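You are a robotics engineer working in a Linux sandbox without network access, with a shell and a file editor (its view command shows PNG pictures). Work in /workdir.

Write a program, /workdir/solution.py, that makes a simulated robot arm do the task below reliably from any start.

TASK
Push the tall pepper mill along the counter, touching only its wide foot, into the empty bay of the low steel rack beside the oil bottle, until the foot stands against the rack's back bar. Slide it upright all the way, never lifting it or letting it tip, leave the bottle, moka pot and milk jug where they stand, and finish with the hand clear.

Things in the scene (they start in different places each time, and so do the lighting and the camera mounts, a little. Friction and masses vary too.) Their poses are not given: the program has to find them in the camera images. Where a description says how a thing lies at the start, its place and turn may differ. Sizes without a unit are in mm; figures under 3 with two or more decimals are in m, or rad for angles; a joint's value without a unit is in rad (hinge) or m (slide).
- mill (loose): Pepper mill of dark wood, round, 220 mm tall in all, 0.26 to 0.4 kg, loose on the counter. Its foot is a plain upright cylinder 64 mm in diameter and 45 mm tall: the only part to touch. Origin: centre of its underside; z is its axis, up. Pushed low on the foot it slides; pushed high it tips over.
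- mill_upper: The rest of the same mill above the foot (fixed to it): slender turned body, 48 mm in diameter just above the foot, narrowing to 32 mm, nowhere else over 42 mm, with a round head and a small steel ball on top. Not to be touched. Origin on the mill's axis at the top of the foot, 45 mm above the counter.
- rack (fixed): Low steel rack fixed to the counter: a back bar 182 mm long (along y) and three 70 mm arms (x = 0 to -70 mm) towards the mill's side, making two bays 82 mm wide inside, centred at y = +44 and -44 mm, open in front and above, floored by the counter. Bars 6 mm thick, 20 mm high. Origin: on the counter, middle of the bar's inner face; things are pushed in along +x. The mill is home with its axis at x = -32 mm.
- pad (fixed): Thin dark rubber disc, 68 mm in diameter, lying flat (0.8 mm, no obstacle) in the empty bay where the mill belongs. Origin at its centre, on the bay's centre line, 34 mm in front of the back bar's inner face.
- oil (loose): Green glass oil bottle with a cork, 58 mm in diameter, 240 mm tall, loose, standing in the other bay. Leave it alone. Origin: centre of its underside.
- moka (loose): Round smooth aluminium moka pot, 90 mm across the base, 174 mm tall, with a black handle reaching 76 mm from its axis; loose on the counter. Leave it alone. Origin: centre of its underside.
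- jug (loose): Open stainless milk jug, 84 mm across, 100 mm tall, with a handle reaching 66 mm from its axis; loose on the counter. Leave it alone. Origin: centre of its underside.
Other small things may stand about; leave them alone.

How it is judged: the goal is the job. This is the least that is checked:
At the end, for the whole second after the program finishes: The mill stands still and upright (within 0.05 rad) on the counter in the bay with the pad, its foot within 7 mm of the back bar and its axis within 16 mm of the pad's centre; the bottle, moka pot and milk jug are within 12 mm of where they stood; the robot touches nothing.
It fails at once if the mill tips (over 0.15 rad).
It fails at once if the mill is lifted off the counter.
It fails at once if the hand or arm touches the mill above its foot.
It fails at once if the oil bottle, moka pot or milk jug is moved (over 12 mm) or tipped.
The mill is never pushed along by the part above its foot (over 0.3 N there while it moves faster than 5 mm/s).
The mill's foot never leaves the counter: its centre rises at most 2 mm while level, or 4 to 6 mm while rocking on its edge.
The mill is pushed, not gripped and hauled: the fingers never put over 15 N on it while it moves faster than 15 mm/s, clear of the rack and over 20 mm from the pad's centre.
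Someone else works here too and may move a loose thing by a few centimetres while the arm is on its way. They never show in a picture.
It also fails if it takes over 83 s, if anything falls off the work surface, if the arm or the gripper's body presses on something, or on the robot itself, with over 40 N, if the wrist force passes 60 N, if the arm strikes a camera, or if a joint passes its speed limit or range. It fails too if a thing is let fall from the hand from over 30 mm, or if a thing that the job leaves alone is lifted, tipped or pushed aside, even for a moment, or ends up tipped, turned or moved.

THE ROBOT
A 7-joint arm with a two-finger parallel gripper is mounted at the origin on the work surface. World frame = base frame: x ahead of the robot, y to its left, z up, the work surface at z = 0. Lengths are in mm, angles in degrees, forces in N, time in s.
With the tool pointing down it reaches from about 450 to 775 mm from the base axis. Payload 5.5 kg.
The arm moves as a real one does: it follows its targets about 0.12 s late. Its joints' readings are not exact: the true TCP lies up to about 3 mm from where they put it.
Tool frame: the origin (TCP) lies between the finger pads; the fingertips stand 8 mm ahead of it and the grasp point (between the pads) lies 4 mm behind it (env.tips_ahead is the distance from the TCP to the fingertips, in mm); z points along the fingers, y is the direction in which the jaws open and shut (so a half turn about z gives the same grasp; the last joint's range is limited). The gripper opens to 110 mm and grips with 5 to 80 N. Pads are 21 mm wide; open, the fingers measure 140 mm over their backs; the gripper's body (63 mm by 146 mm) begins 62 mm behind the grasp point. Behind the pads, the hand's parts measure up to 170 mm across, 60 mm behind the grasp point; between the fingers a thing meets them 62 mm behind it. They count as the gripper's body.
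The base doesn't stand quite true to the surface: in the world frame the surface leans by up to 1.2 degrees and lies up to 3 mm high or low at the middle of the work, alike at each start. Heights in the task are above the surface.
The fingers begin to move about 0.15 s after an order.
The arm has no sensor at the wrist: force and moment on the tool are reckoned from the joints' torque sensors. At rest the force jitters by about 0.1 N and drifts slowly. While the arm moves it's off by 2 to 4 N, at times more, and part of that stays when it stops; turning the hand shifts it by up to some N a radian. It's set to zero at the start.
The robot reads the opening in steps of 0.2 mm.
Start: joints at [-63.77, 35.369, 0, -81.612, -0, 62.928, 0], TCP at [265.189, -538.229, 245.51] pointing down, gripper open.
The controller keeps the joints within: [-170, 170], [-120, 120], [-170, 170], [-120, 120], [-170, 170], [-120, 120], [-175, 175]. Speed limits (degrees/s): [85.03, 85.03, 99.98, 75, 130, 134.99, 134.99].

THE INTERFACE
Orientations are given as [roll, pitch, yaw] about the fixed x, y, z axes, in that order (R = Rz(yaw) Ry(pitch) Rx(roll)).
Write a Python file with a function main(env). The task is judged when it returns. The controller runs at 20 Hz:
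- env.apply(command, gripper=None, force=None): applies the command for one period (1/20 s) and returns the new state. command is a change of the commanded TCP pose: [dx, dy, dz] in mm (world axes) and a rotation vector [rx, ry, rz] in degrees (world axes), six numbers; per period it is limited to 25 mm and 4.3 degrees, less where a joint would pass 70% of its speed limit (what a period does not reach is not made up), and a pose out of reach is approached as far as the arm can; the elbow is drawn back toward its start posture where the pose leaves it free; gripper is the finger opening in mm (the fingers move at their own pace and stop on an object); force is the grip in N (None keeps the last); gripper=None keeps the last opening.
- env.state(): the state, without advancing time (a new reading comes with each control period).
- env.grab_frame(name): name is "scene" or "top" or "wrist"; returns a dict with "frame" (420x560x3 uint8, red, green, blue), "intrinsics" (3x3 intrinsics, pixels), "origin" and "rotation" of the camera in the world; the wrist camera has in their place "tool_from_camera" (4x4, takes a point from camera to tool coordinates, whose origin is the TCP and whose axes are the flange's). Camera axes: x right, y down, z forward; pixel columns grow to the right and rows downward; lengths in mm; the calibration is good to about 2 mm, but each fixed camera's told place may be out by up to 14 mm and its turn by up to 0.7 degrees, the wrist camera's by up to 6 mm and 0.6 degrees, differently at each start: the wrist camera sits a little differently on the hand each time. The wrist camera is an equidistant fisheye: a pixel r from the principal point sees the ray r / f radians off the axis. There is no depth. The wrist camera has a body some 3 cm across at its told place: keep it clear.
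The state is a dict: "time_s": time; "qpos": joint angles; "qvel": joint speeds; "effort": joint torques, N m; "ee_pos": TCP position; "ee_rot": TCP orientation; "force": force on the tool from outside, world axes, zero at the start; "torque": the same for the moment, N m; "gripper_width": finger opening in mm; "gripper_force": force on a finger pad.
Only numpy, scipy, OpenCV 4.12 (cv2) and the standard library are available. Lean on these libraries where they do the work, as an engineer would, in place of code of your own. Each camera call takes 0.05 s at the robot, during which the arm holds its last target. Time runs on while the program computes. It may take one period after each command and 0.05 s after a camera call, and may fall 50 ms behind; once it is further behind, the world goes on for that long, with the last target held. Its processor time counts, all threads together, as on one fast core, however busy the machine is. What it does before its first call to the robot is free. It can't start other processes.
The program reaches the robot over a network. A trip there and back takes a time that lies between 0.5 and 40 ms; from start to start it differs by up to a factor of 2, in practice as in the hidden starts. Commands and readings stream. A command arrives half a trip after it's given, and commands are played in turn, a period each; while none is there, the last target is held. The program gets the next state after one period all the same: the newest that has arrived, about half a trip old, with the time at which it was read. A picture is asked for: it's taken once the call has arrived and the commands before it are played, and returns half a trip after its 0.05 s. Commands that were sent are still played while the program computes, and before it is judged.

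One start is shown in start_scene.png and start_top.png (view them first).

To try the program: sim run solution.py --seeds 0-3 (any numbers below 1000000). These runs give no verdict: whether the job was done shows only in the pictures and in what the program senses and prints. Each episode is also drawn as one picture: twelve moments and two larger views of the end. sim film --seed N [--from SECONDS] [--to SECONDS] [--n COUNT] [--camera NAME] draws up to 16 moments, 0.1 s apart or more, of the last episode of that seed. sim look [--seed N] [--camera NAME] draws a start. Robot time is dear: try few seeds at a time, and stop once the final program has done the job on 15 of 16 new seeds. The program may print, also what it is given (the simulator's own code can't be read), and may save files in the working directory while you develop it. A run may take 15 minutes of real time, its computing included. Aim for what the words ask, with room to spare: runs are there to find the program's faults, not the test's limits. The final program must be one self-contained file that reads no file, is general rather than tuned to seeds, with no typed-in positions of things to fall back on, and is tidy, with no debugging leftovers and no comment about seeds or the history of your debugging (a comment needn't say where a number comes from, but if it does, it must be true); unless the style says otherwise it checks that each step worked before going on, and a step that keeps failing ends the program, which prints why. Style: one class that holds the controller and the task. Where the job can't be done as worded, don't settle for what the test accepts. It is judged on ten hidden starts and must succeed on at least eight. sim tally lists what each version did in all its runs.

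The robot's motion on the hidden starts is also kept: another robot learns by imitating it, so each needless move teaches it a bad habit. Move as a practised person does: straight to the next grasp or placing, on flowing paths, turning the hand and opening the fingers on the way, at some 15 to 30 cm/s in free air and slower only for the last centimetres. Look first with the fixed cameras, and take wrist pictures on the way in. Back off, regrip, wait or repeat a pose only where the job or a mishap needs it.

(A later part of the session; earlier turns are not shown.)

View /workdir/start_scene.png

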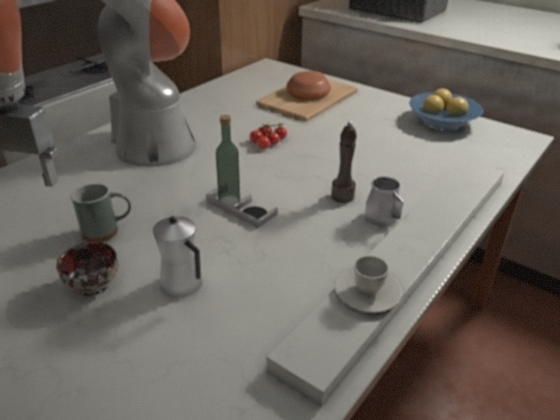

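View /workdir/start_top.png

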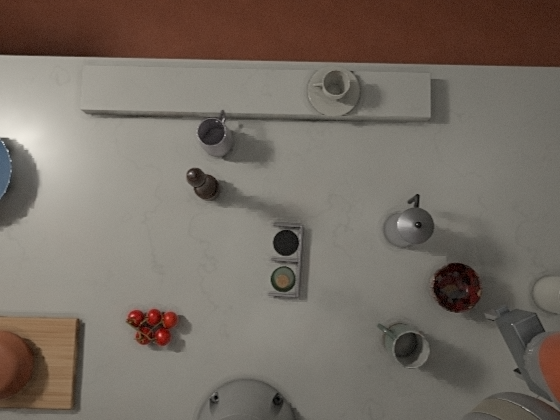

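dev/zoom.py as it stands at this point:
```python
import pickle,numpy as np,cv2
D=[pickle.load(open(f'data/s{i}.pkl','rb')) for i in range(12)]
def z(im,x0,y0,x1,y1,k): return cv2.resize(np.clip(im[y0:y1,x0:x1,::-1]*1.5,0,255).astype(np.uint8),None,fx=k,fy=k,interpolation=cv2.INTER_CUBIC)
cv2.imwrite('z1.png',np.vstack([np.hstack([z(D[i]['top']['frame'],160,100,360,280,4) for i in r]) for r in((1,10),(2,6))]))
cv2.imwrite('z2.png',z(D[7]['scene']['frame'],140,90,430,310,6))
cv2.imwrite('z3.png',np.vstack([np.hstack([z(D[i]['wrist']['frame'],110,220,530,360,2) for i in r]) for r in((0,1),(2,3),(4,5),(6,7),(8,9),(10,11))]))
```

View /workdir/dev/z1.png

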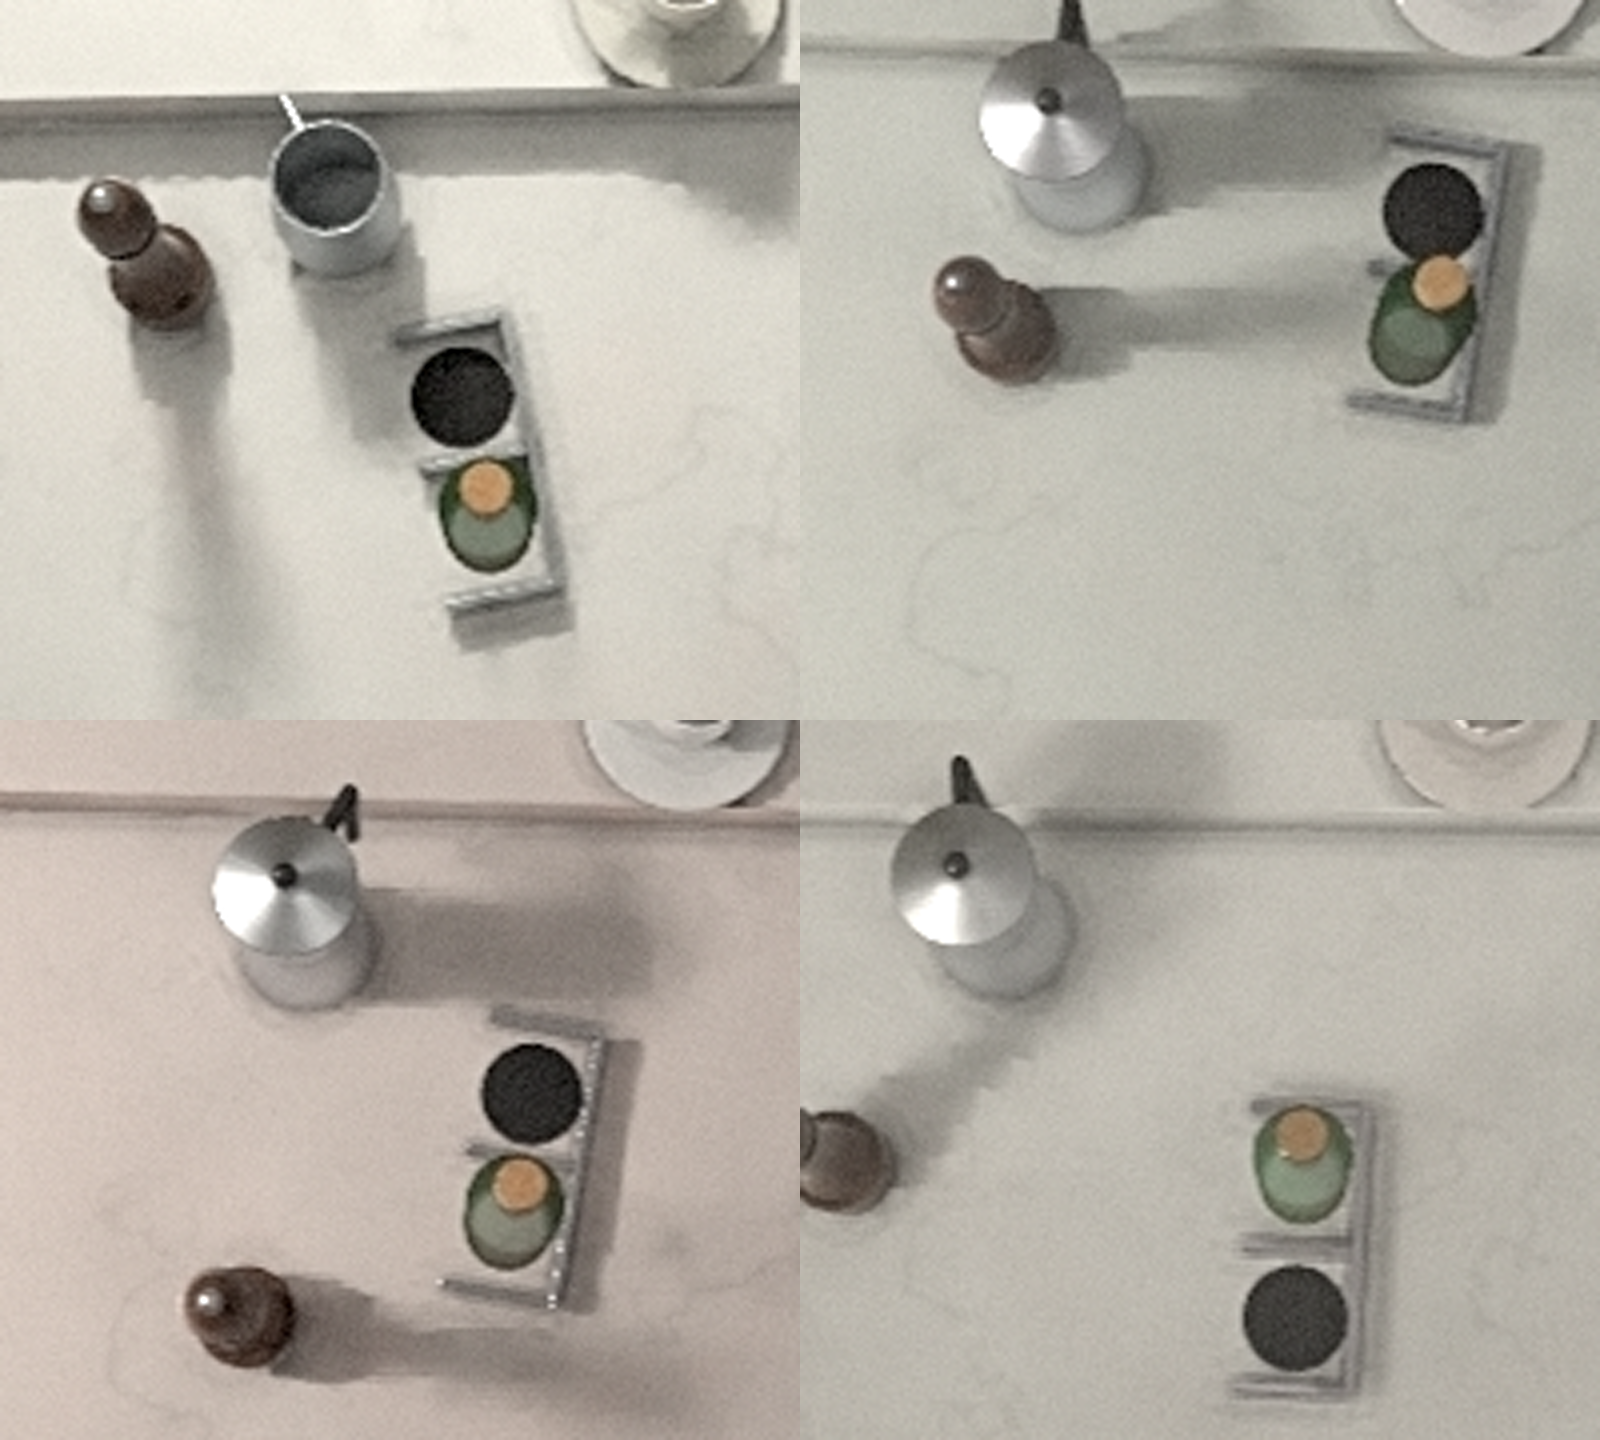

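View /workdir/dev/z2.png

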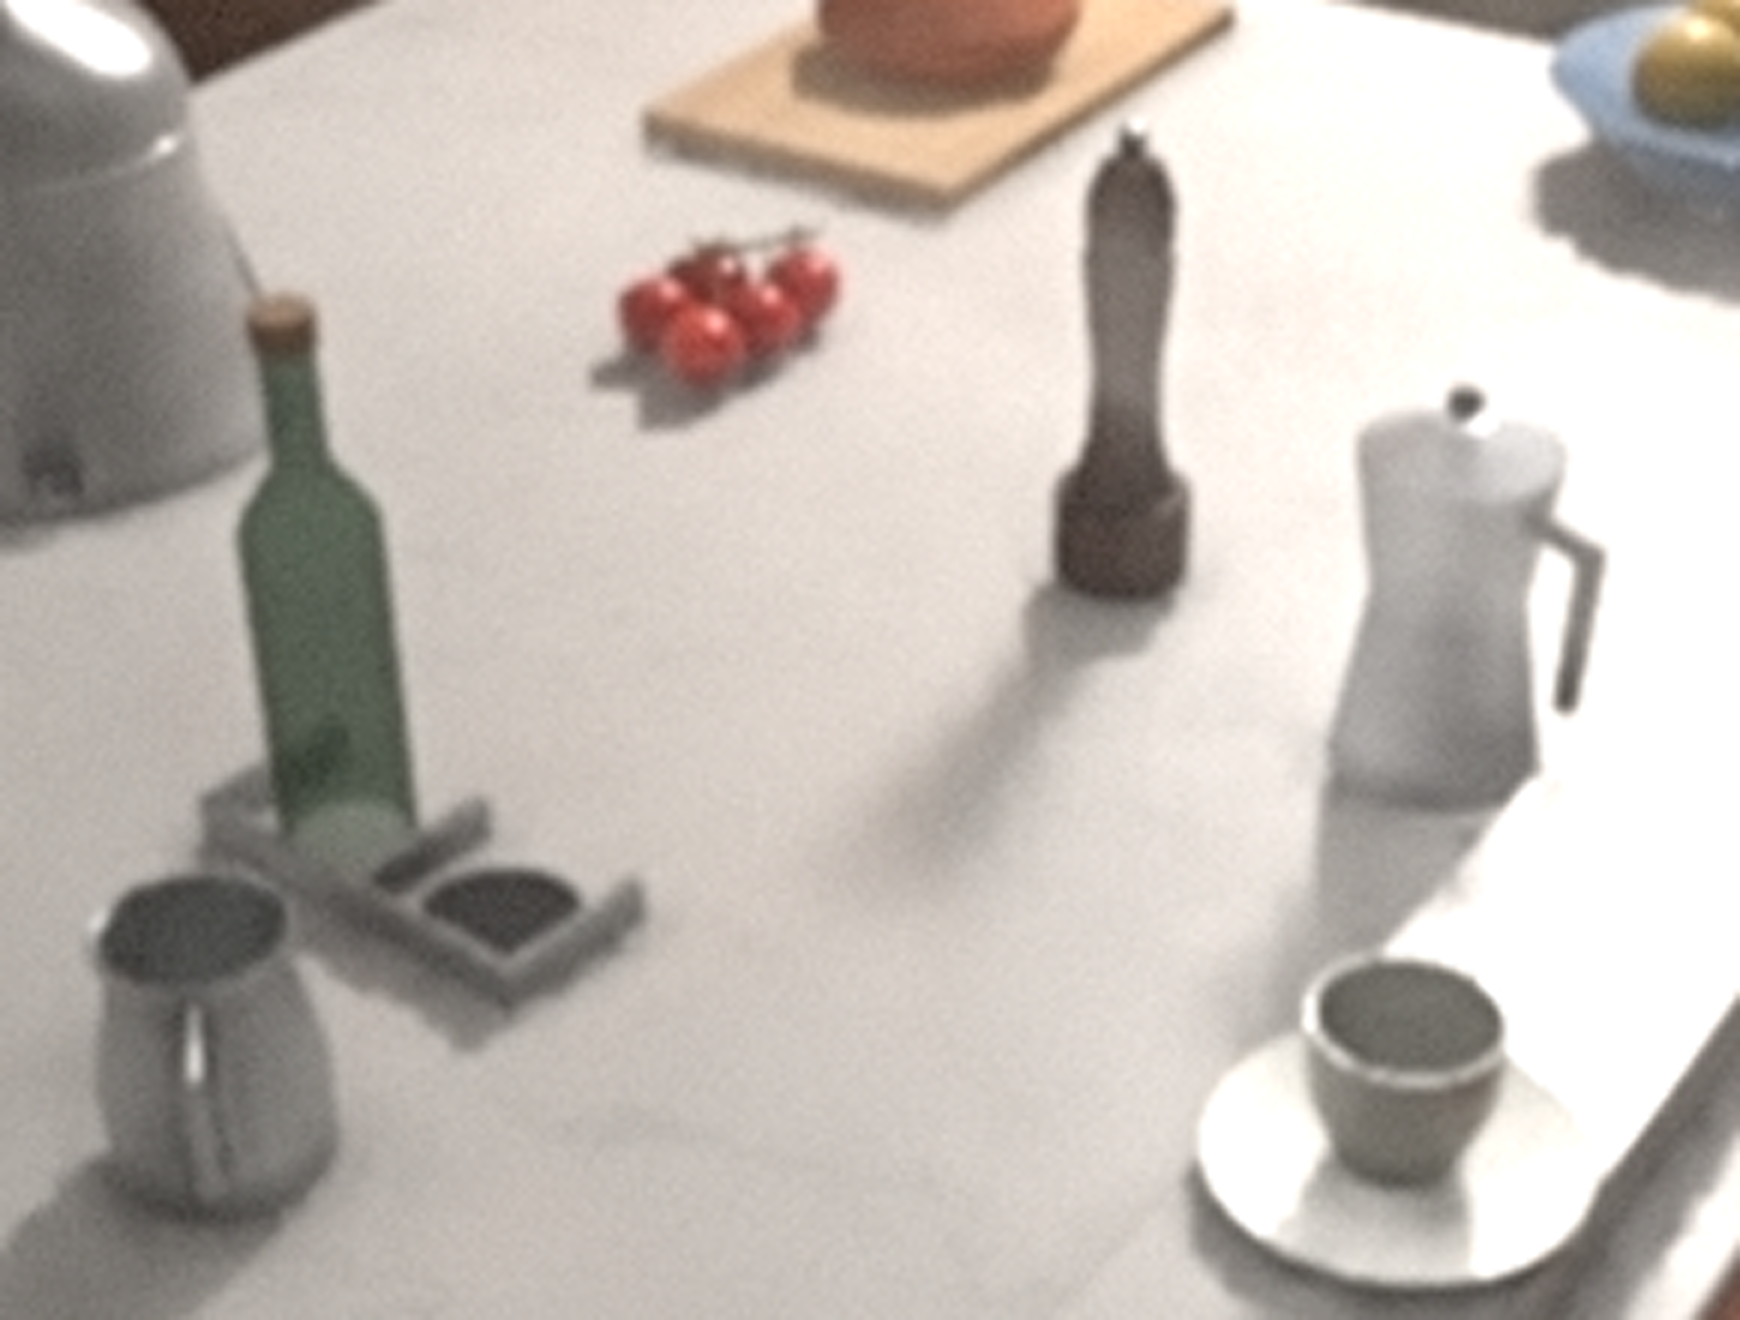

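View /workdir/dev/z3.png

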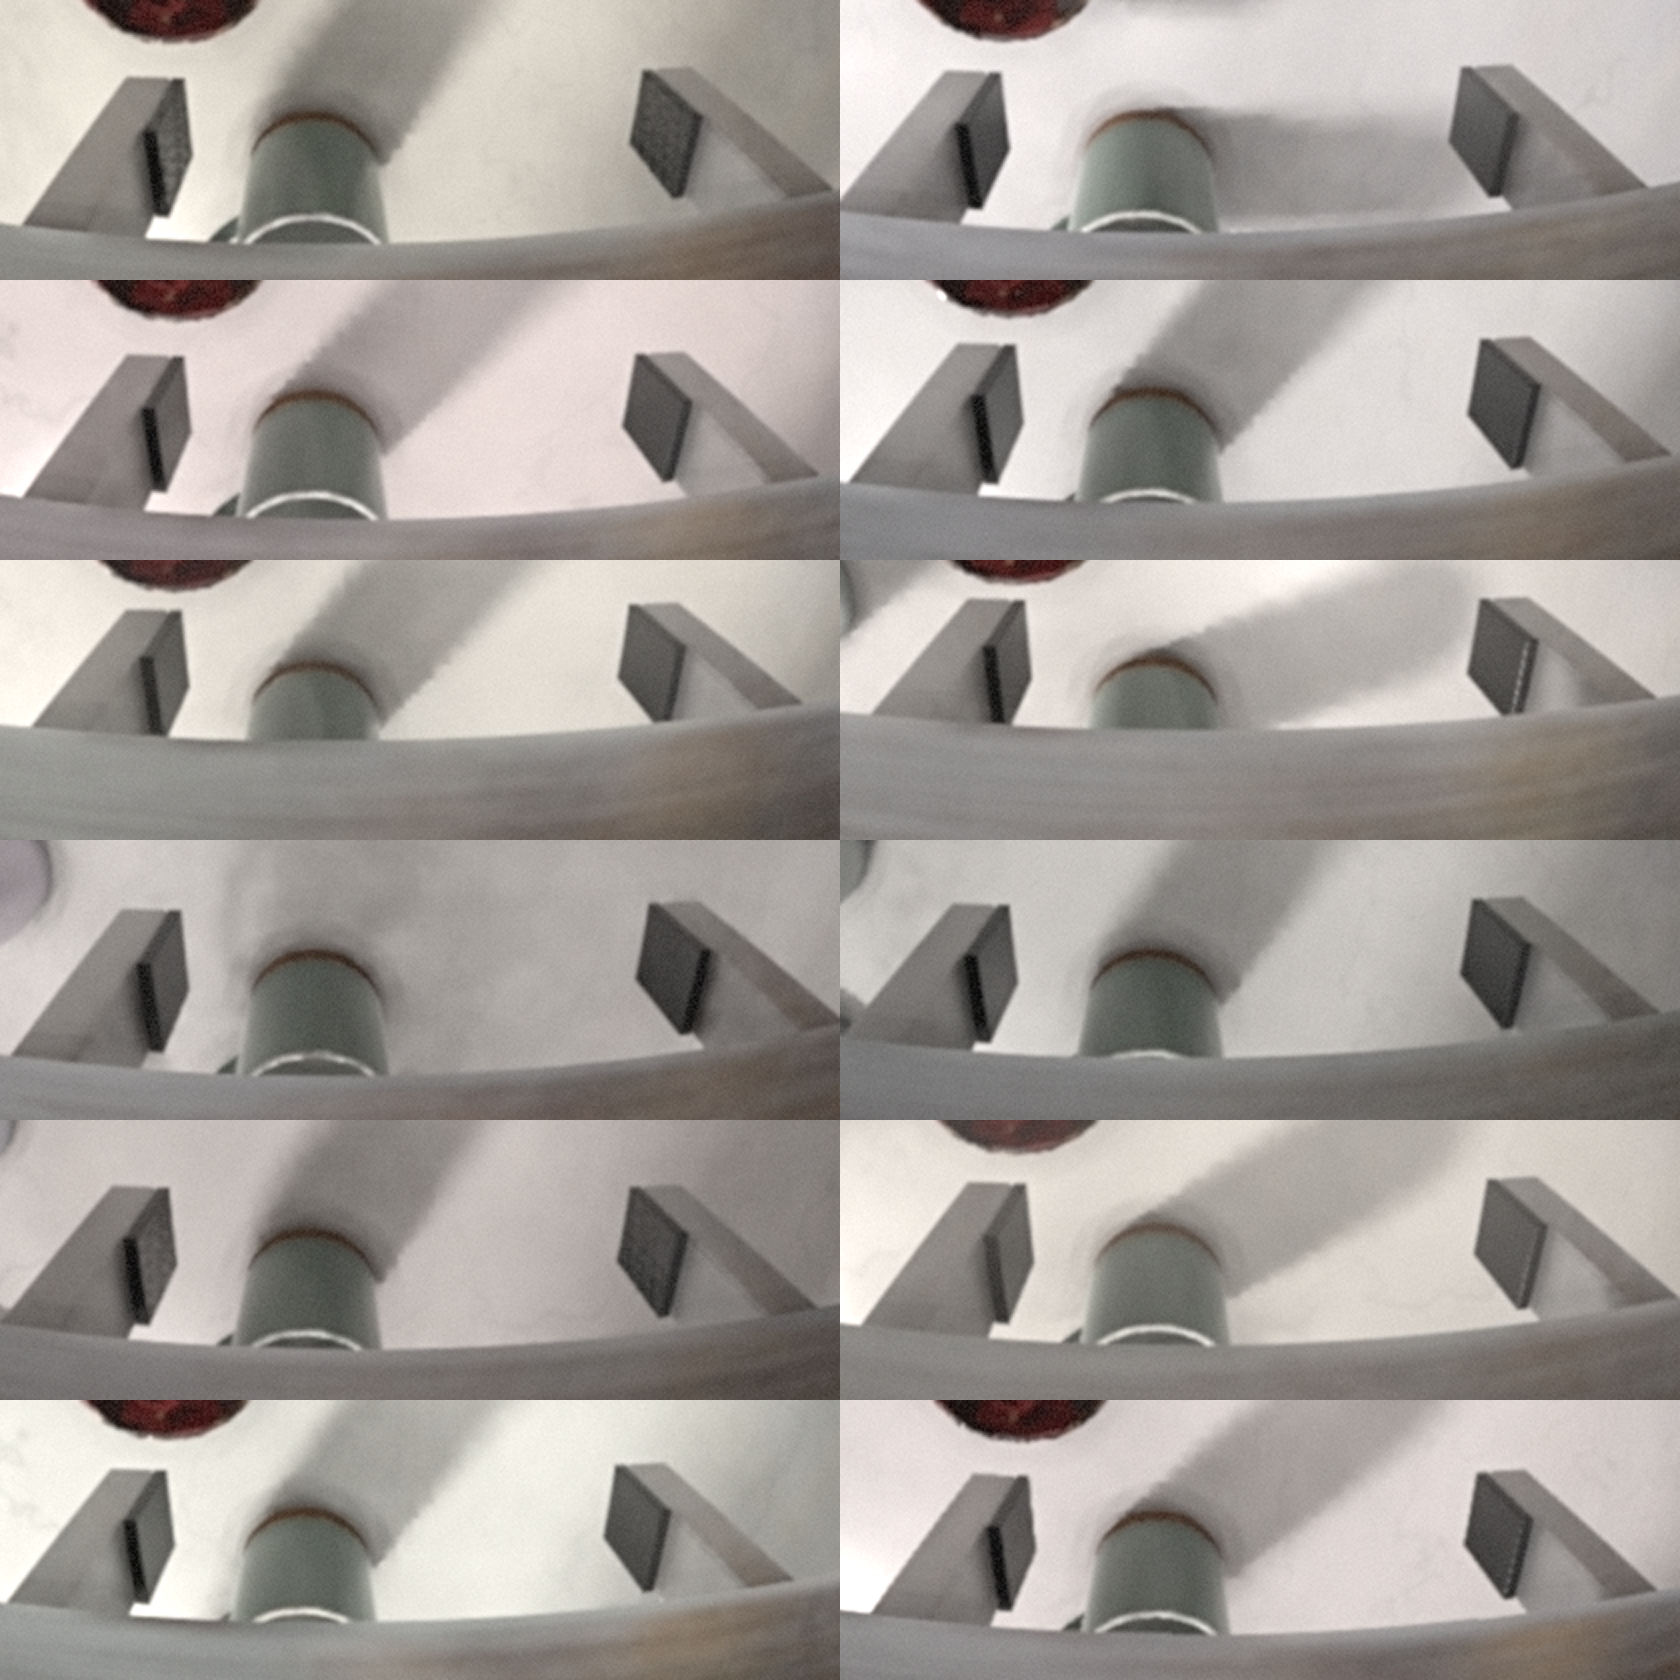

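```bash
cd /workdir; time (for s in $(seq 20 49); do sim look --seed $s --camera top >/dev/null; done); ls pics | head -50; python3 -c "
import cv2,numpy as np,glob
fs=[glob.glob(f'pics/look_{s}*.png')[0] for s in range(20,50)]
I=[cv2.imread(f) for f in fs]; print(I[0].shape)
I=[cv2.resize(i,(560,420))[70:390,60:500] for i in I]
cv2.imwrite('dev/m2.png',cv2.resize(np.vstack([np.hstack(I[r*5:r*5+5]) for r in range(6)]),None,fx=.85,fy=.85,interpolation=cv2.INTER_AREA))"
```

View /workdir/dev/m2.png

```text
look_1.png
look_10.png
look_11.png
look_12.png
look_13.png
look_14.png
look_15.png
look_16.png
look_17.png
look_18.png
look_19.png
look_2.png
look_20.png
look_21.png
look_22.png
look_23.png
look_24.png
look_25.png
look_26.png
look_27.png
look_28.png
look_29.png
look_3.png
look_30.png
look_31.png
look_32.png
look_33.png
look_4.png
look_5.png
look_6.png
look_7.png
look_8.png
look_9.png

real	1m5.002s
user	0m0.918s
sys	0m0.286s
Traceback (most recent call last):
  File "<string>", line 3, in <module>
    fs=[glob.glob(f'pics/look_{s}*.png')[0] for s in range(20,50)]
        ~~~~~~~~~~~~~~~~~~~~~~~~~~~~~~~~^^^
IndexError: list index out of range
```

```text
The path /workdir/dev/m2.png does not exist. Please provide a valid path.
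```

```bash
cd /workdir; python3 -c "
import cv2,numpy as np,glob
I=[cv2.imread(f'pics/look_{s}.png') for s in range(4,34)]; print(I[0].shape)
I=[cv2.resize(i,(560,420))[70:390,60:500] for i in I]
cv2.imwrite('dev/m2.png',cv2.resize(np.vstack([np.hstack(I[r*5:r*5+5]) for r in range(6)]),None,fx=.85,fy=.85,interpolation=cv2.INTER_AREA))"
```

View /workdir/dev/m2.png

```text
(420, 560, 3)
```

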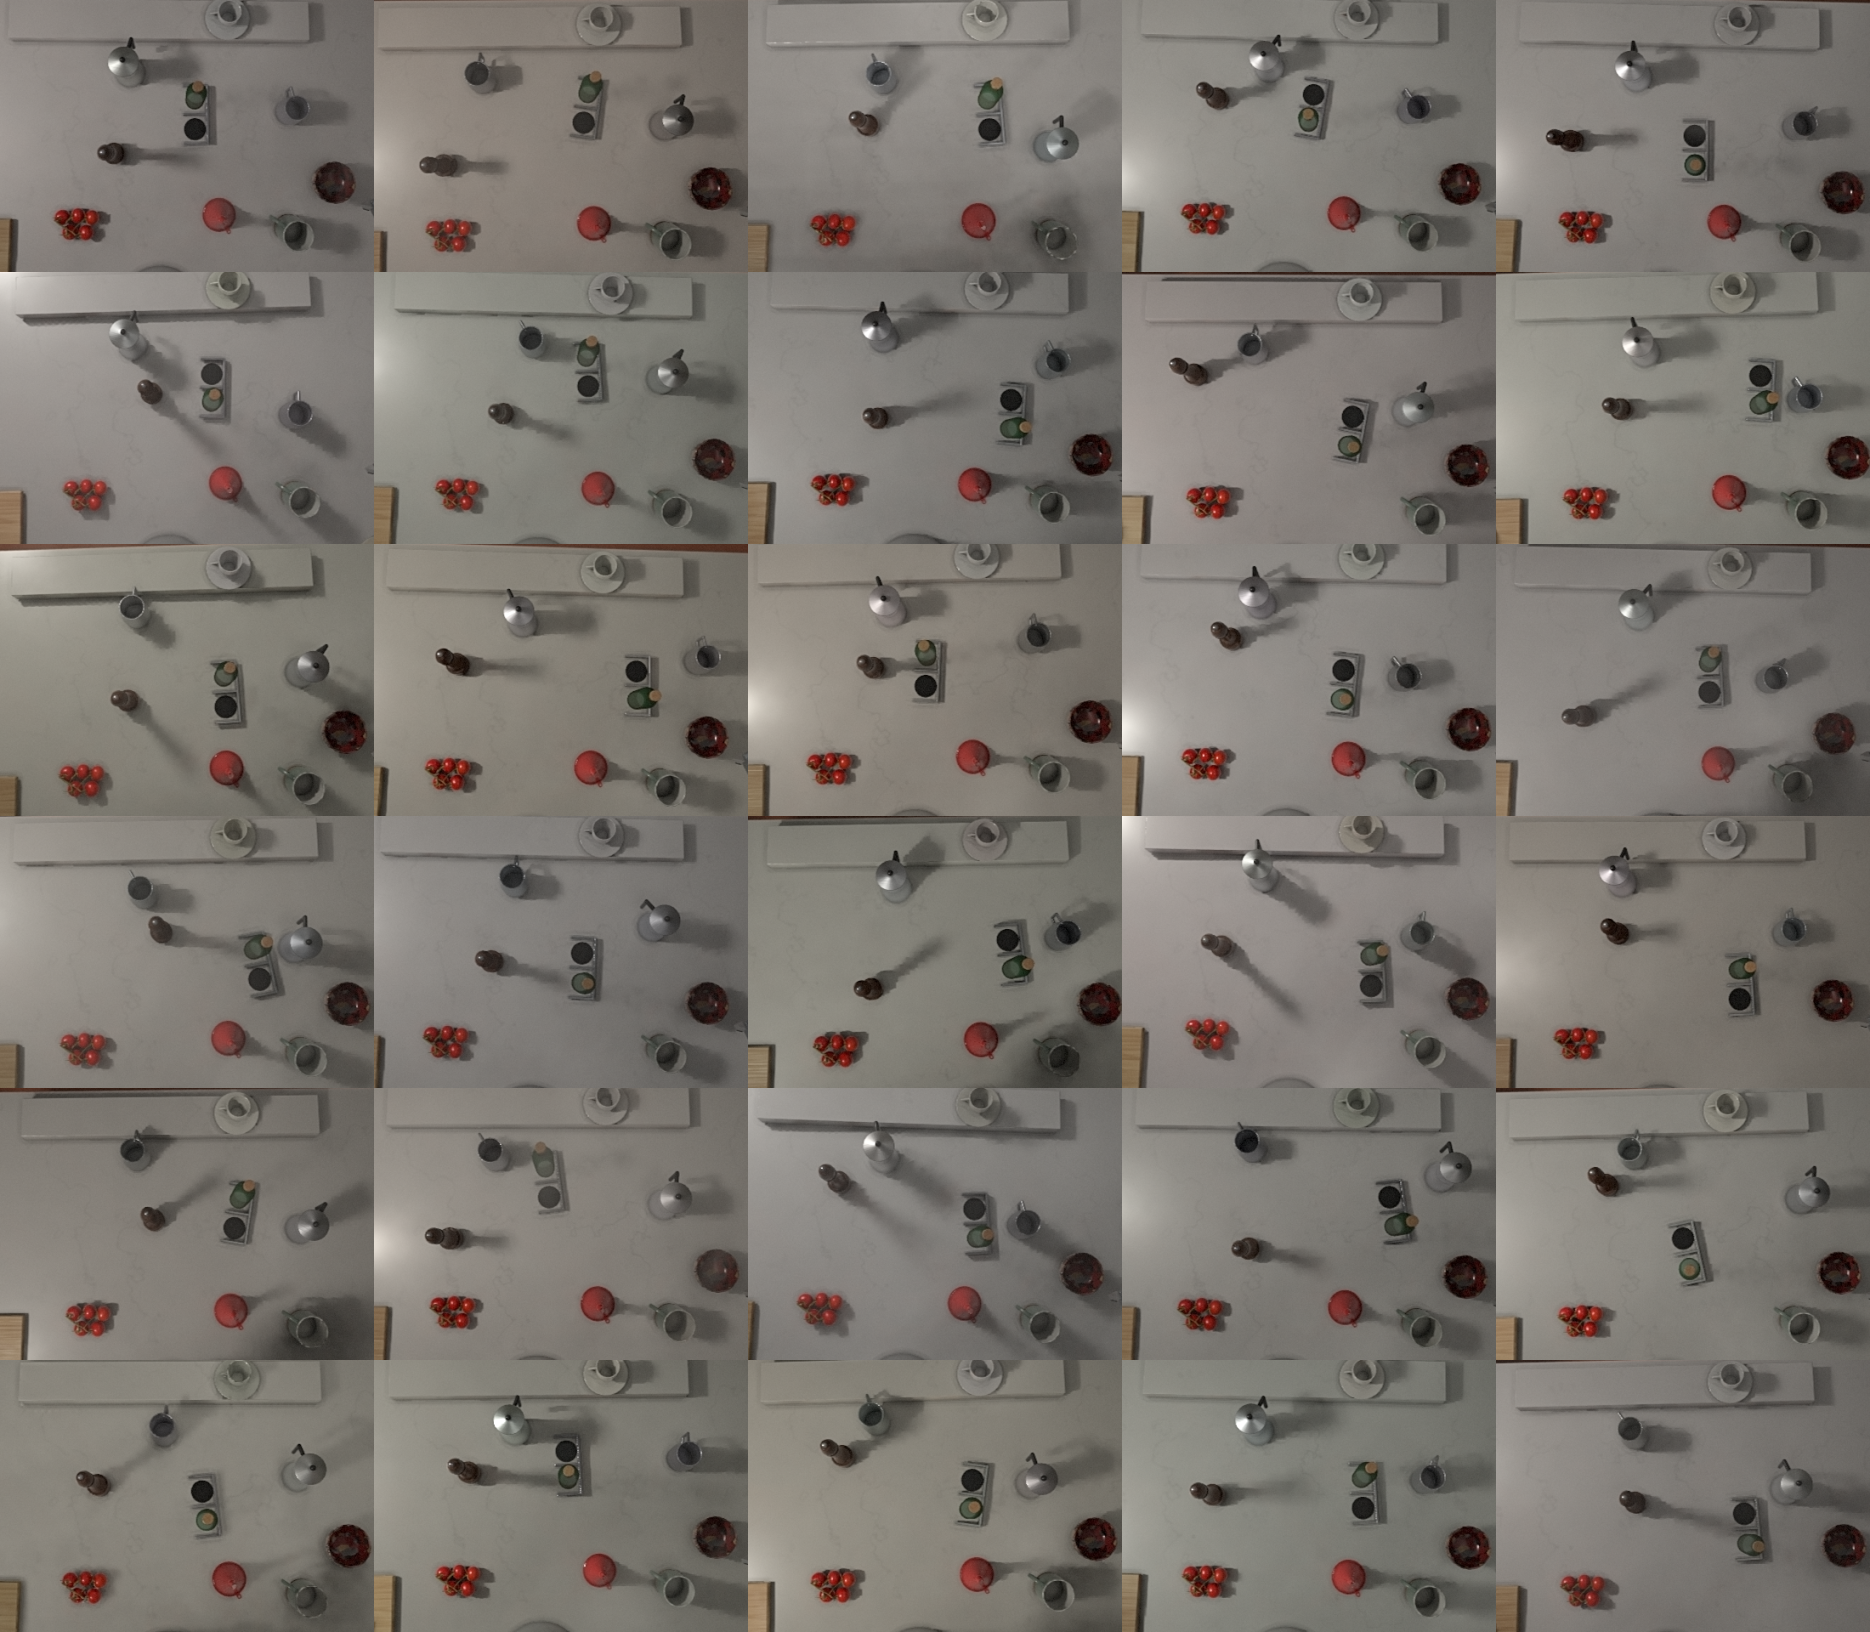

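```bash
cd /workdir/dev; cat > vis.py <<'E'
import numpy as np, cv2
from scipy.spatial.transform import Rotation
from scipy import ndimage

def rot(rpy): return Rotation.from_euler("xyz", rpy, degrees=True).as_matrix()

class View:
    def __init__(self, shot, R, C, fisheye=False):
        self.rgb = shot["frame"].astype(np.float32)
        self.K, self.R, self.C, self.fisheye = np.asarray(shot["intrinsics"]), R, np.asarray(C, float), fisheye
        self.log = cv2.GaussianBlur(np.log(self.rgb.mean(2) + 10), (0, 0), 0.7)
    def project(self, P):
        q = (P - self.C) @ self.R
        if self.fisheye:
            r = np.hypot(q[..., 0], q[..., 1]) + 1e-9
            s = np.arctan2(r, q[..., 2]) / r
        else:
            s = 1 / q[..., 2]
        return q[..., :2] * s[..., None] * self.K[0, 0] + self.K[:2, 2]
    def level(self, img, z):
        A = np.array([[CELL, 0, X0 - self.C[0]], [0, CELL, Y0 - self.C[1]], [0, 0, z - self.C[2]]])
        return cv2.warpPerspective(img, self.K @ self.R.T @ A, (NX, NY), flags=cv2.INTER_LINEAR | cv2.WARP_INVERSE_MAP, borderMode=cv2.BORDER_REPLICATE)
CELL, X0, Y0, NX, NY = 2.0, 320., -560., 250, 500

def ring_kernels(r):
    n = int(r / CELL) + 3
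    y, x = np.mgrid[-n:n + 1, -n:n + 1] * CELL
    d = np.hypot(x, y) + 1e-6
    w = np.exp(-0.5 * ((d - r) / 1.5) ** 2); w /= w.sum()
    return w.astype(np.float32), (x / d).astype(np.float32), (y / d).astype(np.float32)
def edges(view, z, g0):
    L = view.level(view.log, z)
    gx, gy = cv2.Sobel(L, -1, 1, 0) / 8, cv2.Sobel(L, -1, 0, 1) / 8
    m = np.sqrt(gx * gx + gy * gy + g0 * g0)
    return gx / m, gy / m
def ring(view, z, r, signed, g0=0.02):
    gx, gy = edges(view, z, g0); w, c, s = ring_kernels(r)
    if signed: return cv2.filter2D(gx, -1, w * c) + cv2.filter2D(gy, -1, w * s)
    return cv2.filter2D(gx * gx - gy * gy, -1, w * (c * c - s * s)) + cv2.filter2D(2 * gx * gy, -1, w * 2 * c * s)
def disc(view, img, z, r):
    n = 2 * int(r / CELL) + 1
    k = cv2.getStructuringElement(cv2.MORPH_ELLIPSE, (n, n)).astype(np.float32)
    return cv2.filter2D(view.level(img, z), -1, k / k.sum())
def peaks(S, n=3, sep=50):
    S = S.copy(); out = []
    for _ in range(n):
        j, i = np.unravel_index(S.argmax(), S.shape)
        out.append((X0 + CELL * i, Y0 + CELL * j, float(S[j, i])))
        cv2.circle(S, (int(i), int(j)), int(sep / CELL), -9, -1)
    return out
E
cat > data.py <<'E'
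import pickle,numpy as np,cv2
from vis import *
def tops():
    out={}
    for i in range(12):
        s=pickle.load(open(f'data/s{i}.pkl','rb'))['top']; out[i]=s
    K=s['intrinsics']
    for k in range(4,34):
        out[k+16]=dict(frame=cv2.imread(f'../pics/look_{k}.png')[...,::-1].copy(),intrinsics=K,origin=np.array([420,-80,1210.]),rotation=np.array([-173.7,0,-90]))
    return out
E
cat > t1.py <<'E'
from data import *
T=tops()
# radii scan
import time
for k,s in T.items():
    t=time.time()
    v=View(s,rot(s['rotation']),s['origin'])
    sm=cv2.GaussianBlur(v.rgb,(0,0),1.0); lg=np.log(sm+10); lg-=np.median(lg[120:360:4,100:460:4].reshape(-1,3),0)
    green=np.clip((lg[...,1]-np.maximum(lg[...,0],lg[...,2]))/0.08,0,1); warm=np.clip((lg[...,0]-lg[...,2])/0.15,0,1)
    dark=np.clip(-lg.mean(2)/0.5,0,1)
    red=np.clip((lg[...,0]-lg[...,1]-0.4)/0.3,0,1)
    bottle=disc(v,green,60,26)+disc(v,warm,238,10)
    pad=ring(v,0,34,True,.04)+disc(v,dark,0,28)-disc(v,warm,0,28)-disc(v,green,0,28)
    wood=dark*warm*(1-red)
    mill=disc(v,wood,30,30)+disc(v,wood,190,18)+ring(v,40,32,True,.04)+ring(v,185,21,True,.04)
    moka=ring(v,148,41,False)+.5*ring(v,167,7,True,.06)+.5*ring(v,3,45,False)
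    jug=ring(v,100,32,True,.04)+.5*ring(v,100,34,False)+.5*ring(v,25,42,False)
    f=lambda S:'(%3d %4d) %.2f/%.2f'%(*peaks(S)[0],peaks(S)[1][2])
    print('%2d'%k,'B',f(bottle),'P',f(pad),'M',f(mill),'K',f(moka),'J',f(jug),'%.2f'%(time.time()-t))
E
python3 t1.py
```

```text
 0 B (424 -118) 1.49/1.00 P (508 -140) 1.94/1.93 M (552  220) 3.20/2.24 K (720   62) 1.13/0.83 J (536 -374) 1.57/1.41 0.23
 1 B (500  -54) 1.51/1.03 P (734   48) 1.94/1.78 M (660  144) 3.04/2.05 K (538 -388) 1.25/0.82 J (708   38) 1.51/1.42 0.23
 2 B (534  -86) 1.46/1.04 P (622 -104) 1.94/1.90 M (472   72) 3.04/1.93 K (716   44) 1.09/0.89 J (546 -352) 1.62/1.44 0.23
 3 B (500  -90) 1.37/1.01 P (748  124) 1.95/1.79 M (600  134) 3.38/2.62 K (610 -404) 1.29/0.93 J (722  108) 1.67/1.52 0.22
 4 B (500 -216) 1.92/1.04 P (620 -408) 1.92/1.91 M (490  196) 2.96/2.09 K (708   30) 1.12/0.81 J (602 -382) 1.58/1.38 0.22
 5 B (592 -158) 1.72/1.04 P (736  134) 1.95/1.91 M (464  232) 3.28/1.90 K (482 -336) 1.41/0.90 J (708  118) 1.55/1.34 0.22
 6 B (552  -90) 1.64/1.00 P (468  -88) 1.92/1.76 M (560  200) 2.90/1.99 K (714  106) 1.23/0.82 J (454 -372) 1.40/1.40 0.23
 7 B (380 -202) 1.76/1.00 P (468 -216) 1.92/1.87 M (534  142) 3.51/2.10 K (724   88) 1.27/0.83 J (476 -376) 1.60/1.42 0.23
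 8 B (472 -166) 1.70/1.00 P (386 -180) 1.90/1.89 M (508  202) 3.13/2.18 K (716   78) 1.13/0.84 J (488 -386) 1.59/1.52 0.24
 9 B (602  -98) 1.61/1.03 P (564 -402) 1.93/1.93 M (484  170) 3.50/2.04 K (710   48) 1.03/0.86 J (552 -376) 1.53/1.37 0.24
10 B (604 -154) 1.74/1.03 P (562 -428) 1.91/1.79 M (604  100) 2.57/2.06 K (716   60) 1.08/0.68 J (552 -400) 1.60/1.30 0.24
11 B (642 -242) 1.99/1.01 P (536 -374) 1.90/1.89 M (418  102) 3.17/1.85 K (684   92) 1.16/0.88 J (524 -350) 1.59/1.51 0.27
20 B (614  -88) 1.83/1.02 P (532  -90) 1.96/1.89 M (458  140) 3.13/2.42 K (702  104) 1.18/0.82 J (522  -90) 1.53/1.45 0.30
21 B (638 -146) 1.96/1.01 P (552 -134) 1.94/1.87 M (424  260) 2.45/2.04 K (542 -380) 1.13/0.74 J (680  170) 1.57/1.49 0.25
22 B (620 -220) 2.00/1.00 P (532 -232) 1.95/1.83 M (544  134) 3.14/1.71 K (482 -404) 1.36/0.88 J (522 -218) 1.54/1.51 0.26
23 B (546  -64) 1.65/1.03 P (600 -398) 1.93/1.88 M (620  206) 3.08/2.11 K (718   54) 1.24/0.83 J (584 -372) 1.58/1.30 0.26
24 B (424  -96) 1.46/1.02 P (512 -100) 1.89/1.89 M (494  252) 3.29/2.53 K (692   76) 1.03/0.83 J (538 -404) 1.56/1.47 0.26
25 B (528 -134) 1.56/1.00 P (498 -406) 1.90/1.85 M (550   38) 3.24/1.97 K (702  102) 1.23/0.77 J (490 -380) 1.49/1.22 0.28
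26 B (660 -142) 1.64/1.04 P (728   28) 1.95/1.93 M (490   98) 2.55/2.48 K (594 -368) 1.38/0.79 J (702   20) 1.65/1.44 0.29
27 B (448 -280) 1.99/1.02 P (658 -440) 1.89/1.81 M (478   96) 3.32/1.95 K (724   92) 1.20/0.93 J (638 -412) 1.47/1.44 0.29
28 B (400 -174) 1.61/1.00 P (706  118) 1.90/1.83 M (604  264) 3.18/2.36 K (502 -358) 1.23/0.83 J (682  102) 1.50/1.40 0.27
29 B (518 -286) 1.91/1.02 P (546 -448) 1.88/1.83 M (506  118) 3.31/2.16 K (680   54) 1.20/0.77 J (536 -418) 1.59/1.52 0.27
30 B (522 -170) 1.47/1.04 P (432 -182) 1.95/1.93 M (450  104) 3.29/1.88 K (536 -404) 1.33/0.75 J (710   90) 1.52/1.48 0.32
31 B (454 -290) 1.99/1.01 P (538 -294) 1.92/1.91 M (556  226) 3.19/1.88 K (688   46) 1.15/0.97 J (570 -476) 1.43/1.40 0.33
32 B (578  -38) 1.66/1.03 P (494  -38) 1.91/1.88 M (544  114) 3.22/2.00 K (716   70) 1.20/0.83 J (632 -356) 1.62/1.54 0.28
33 B (448 -152) 1.60/1.02 P (542 -170) 1.86/1.85 M (630  168) 3.20/2.26 K (742   84) 1.32/0.93 J (516 -342) 1.66/1.56 0.25
34 B (560 -140) 1.68/1.01 P (476 -146) 1.88/1.86 M (368 -482) 2.50/2.22 K (708   68) 1.09/0.89 J (510 -324) 1.52/1.34 0.24
35 B (518 -260) 1.80/1.02 P (430 -284) 1.94/1.90 M (568   10) 2.77/2.44 K (526 -384) 1.12/0.81 J (684   66) 1.56/1.46 0.22
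36 B (418 -126) 1.53/1.01 P (508 -130) 1.91/1.86 M (480  130) 3.32/2.67 K (586 -346) 1.35/0.91 J (720   72) 1.60/1.45 0.23
37 B (460 -288) 2.00/1.00 P (548 -286) 1.93/1.93 M (404  116) 3.54/1.80 K (710   52) 1.23/0.94 J (556 -438) 1.60/1.44 0.22
38 B (500 -242) 1.84/1.00 P (410 -252) 1.79/1.75 M (526  190) 2.88/2.56 K (740   72) 1.12/0.84 J (558 -382) 1.56/1.41 0.24
39 B (458 -224) 1.87/1.01 P (582 -402) 1.89/1.88 M (562  122) 3.51/2.05 K (724  120) 1.12/0.83 J (568 -374) 1.47/1.44 0.26
40 B (582 -218) 1.98/1.00 P (500 -208) 1.90/1.89 M (520   30) 3.17/1.66 K (498 -402) 1.31/0.77 J (712   88) 1.57/1.45 0.26
41 B (682  -16) 1.56/1.00 P (740  154) 1.90/1.89 M (468  258) 3.27/2.41 K (572 -374) 1.01/0.66 J (714  134) 1.58/1.51 0.22
42 B (470 -190) 1.75/1.02 P (558 -184) 1.92/1.85 M (386 -472) 2.50/2.46 K (712   84) 1.08/0.94 J (508 -324) 1.49/1.38 0.22
43 B (504 -318) 1.97/1.01 P (770  126) 1.90/1.83 M (436  108) 3.44/2.08 K (652 -464) 1.21/0.87 J (740  110) 1.60/1.43 0.22
44 B (384  -82) 1.50/1.01 P (468  -66) 1.91/1.91 M (620  154) 3.27/2.21 K (586 -420) 1.33/0.86 J (716   86) 1.57/1.41 0.21
45 B (436 -116) 1.50/1.00 P (526 -112) 1.90/1.84 M (544  198) 3.33/2.23 K (572 -396) 1.25/0.94 J (704    4) 1.53/1.51 0.22
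46 B (556  -82) 1.59/1.03 P (650  -82) 1.95/1.91 M (574  198) 3.27/2.33 K (708   74) 1.28/0.79 J (624 -426) 1.53/1.33 0.22
47 B (468 -160) 1.63/1.00 P (560 -180) 1.96/1.88 M (628  210) 3.20/2.08 K (546 -352) 1.20/0.78 J (736  116) 1.60/1.53 0.21
48 B (562 -216) 1.87/1.01 P (476 -228) 1.92/1.87 M (514  218) 3.07/2.21 K (710   90) 1.21/0.79 J (472 -216) 1.56/1.54 0.21
49 B (372 -248) 1.77/1.00 P (720   98) 1.85/1.85 M (490   74) 3.28/2.41 K (532 -370) 1.16/0.83 J (694   84) 1.57/1.38 0.21
```

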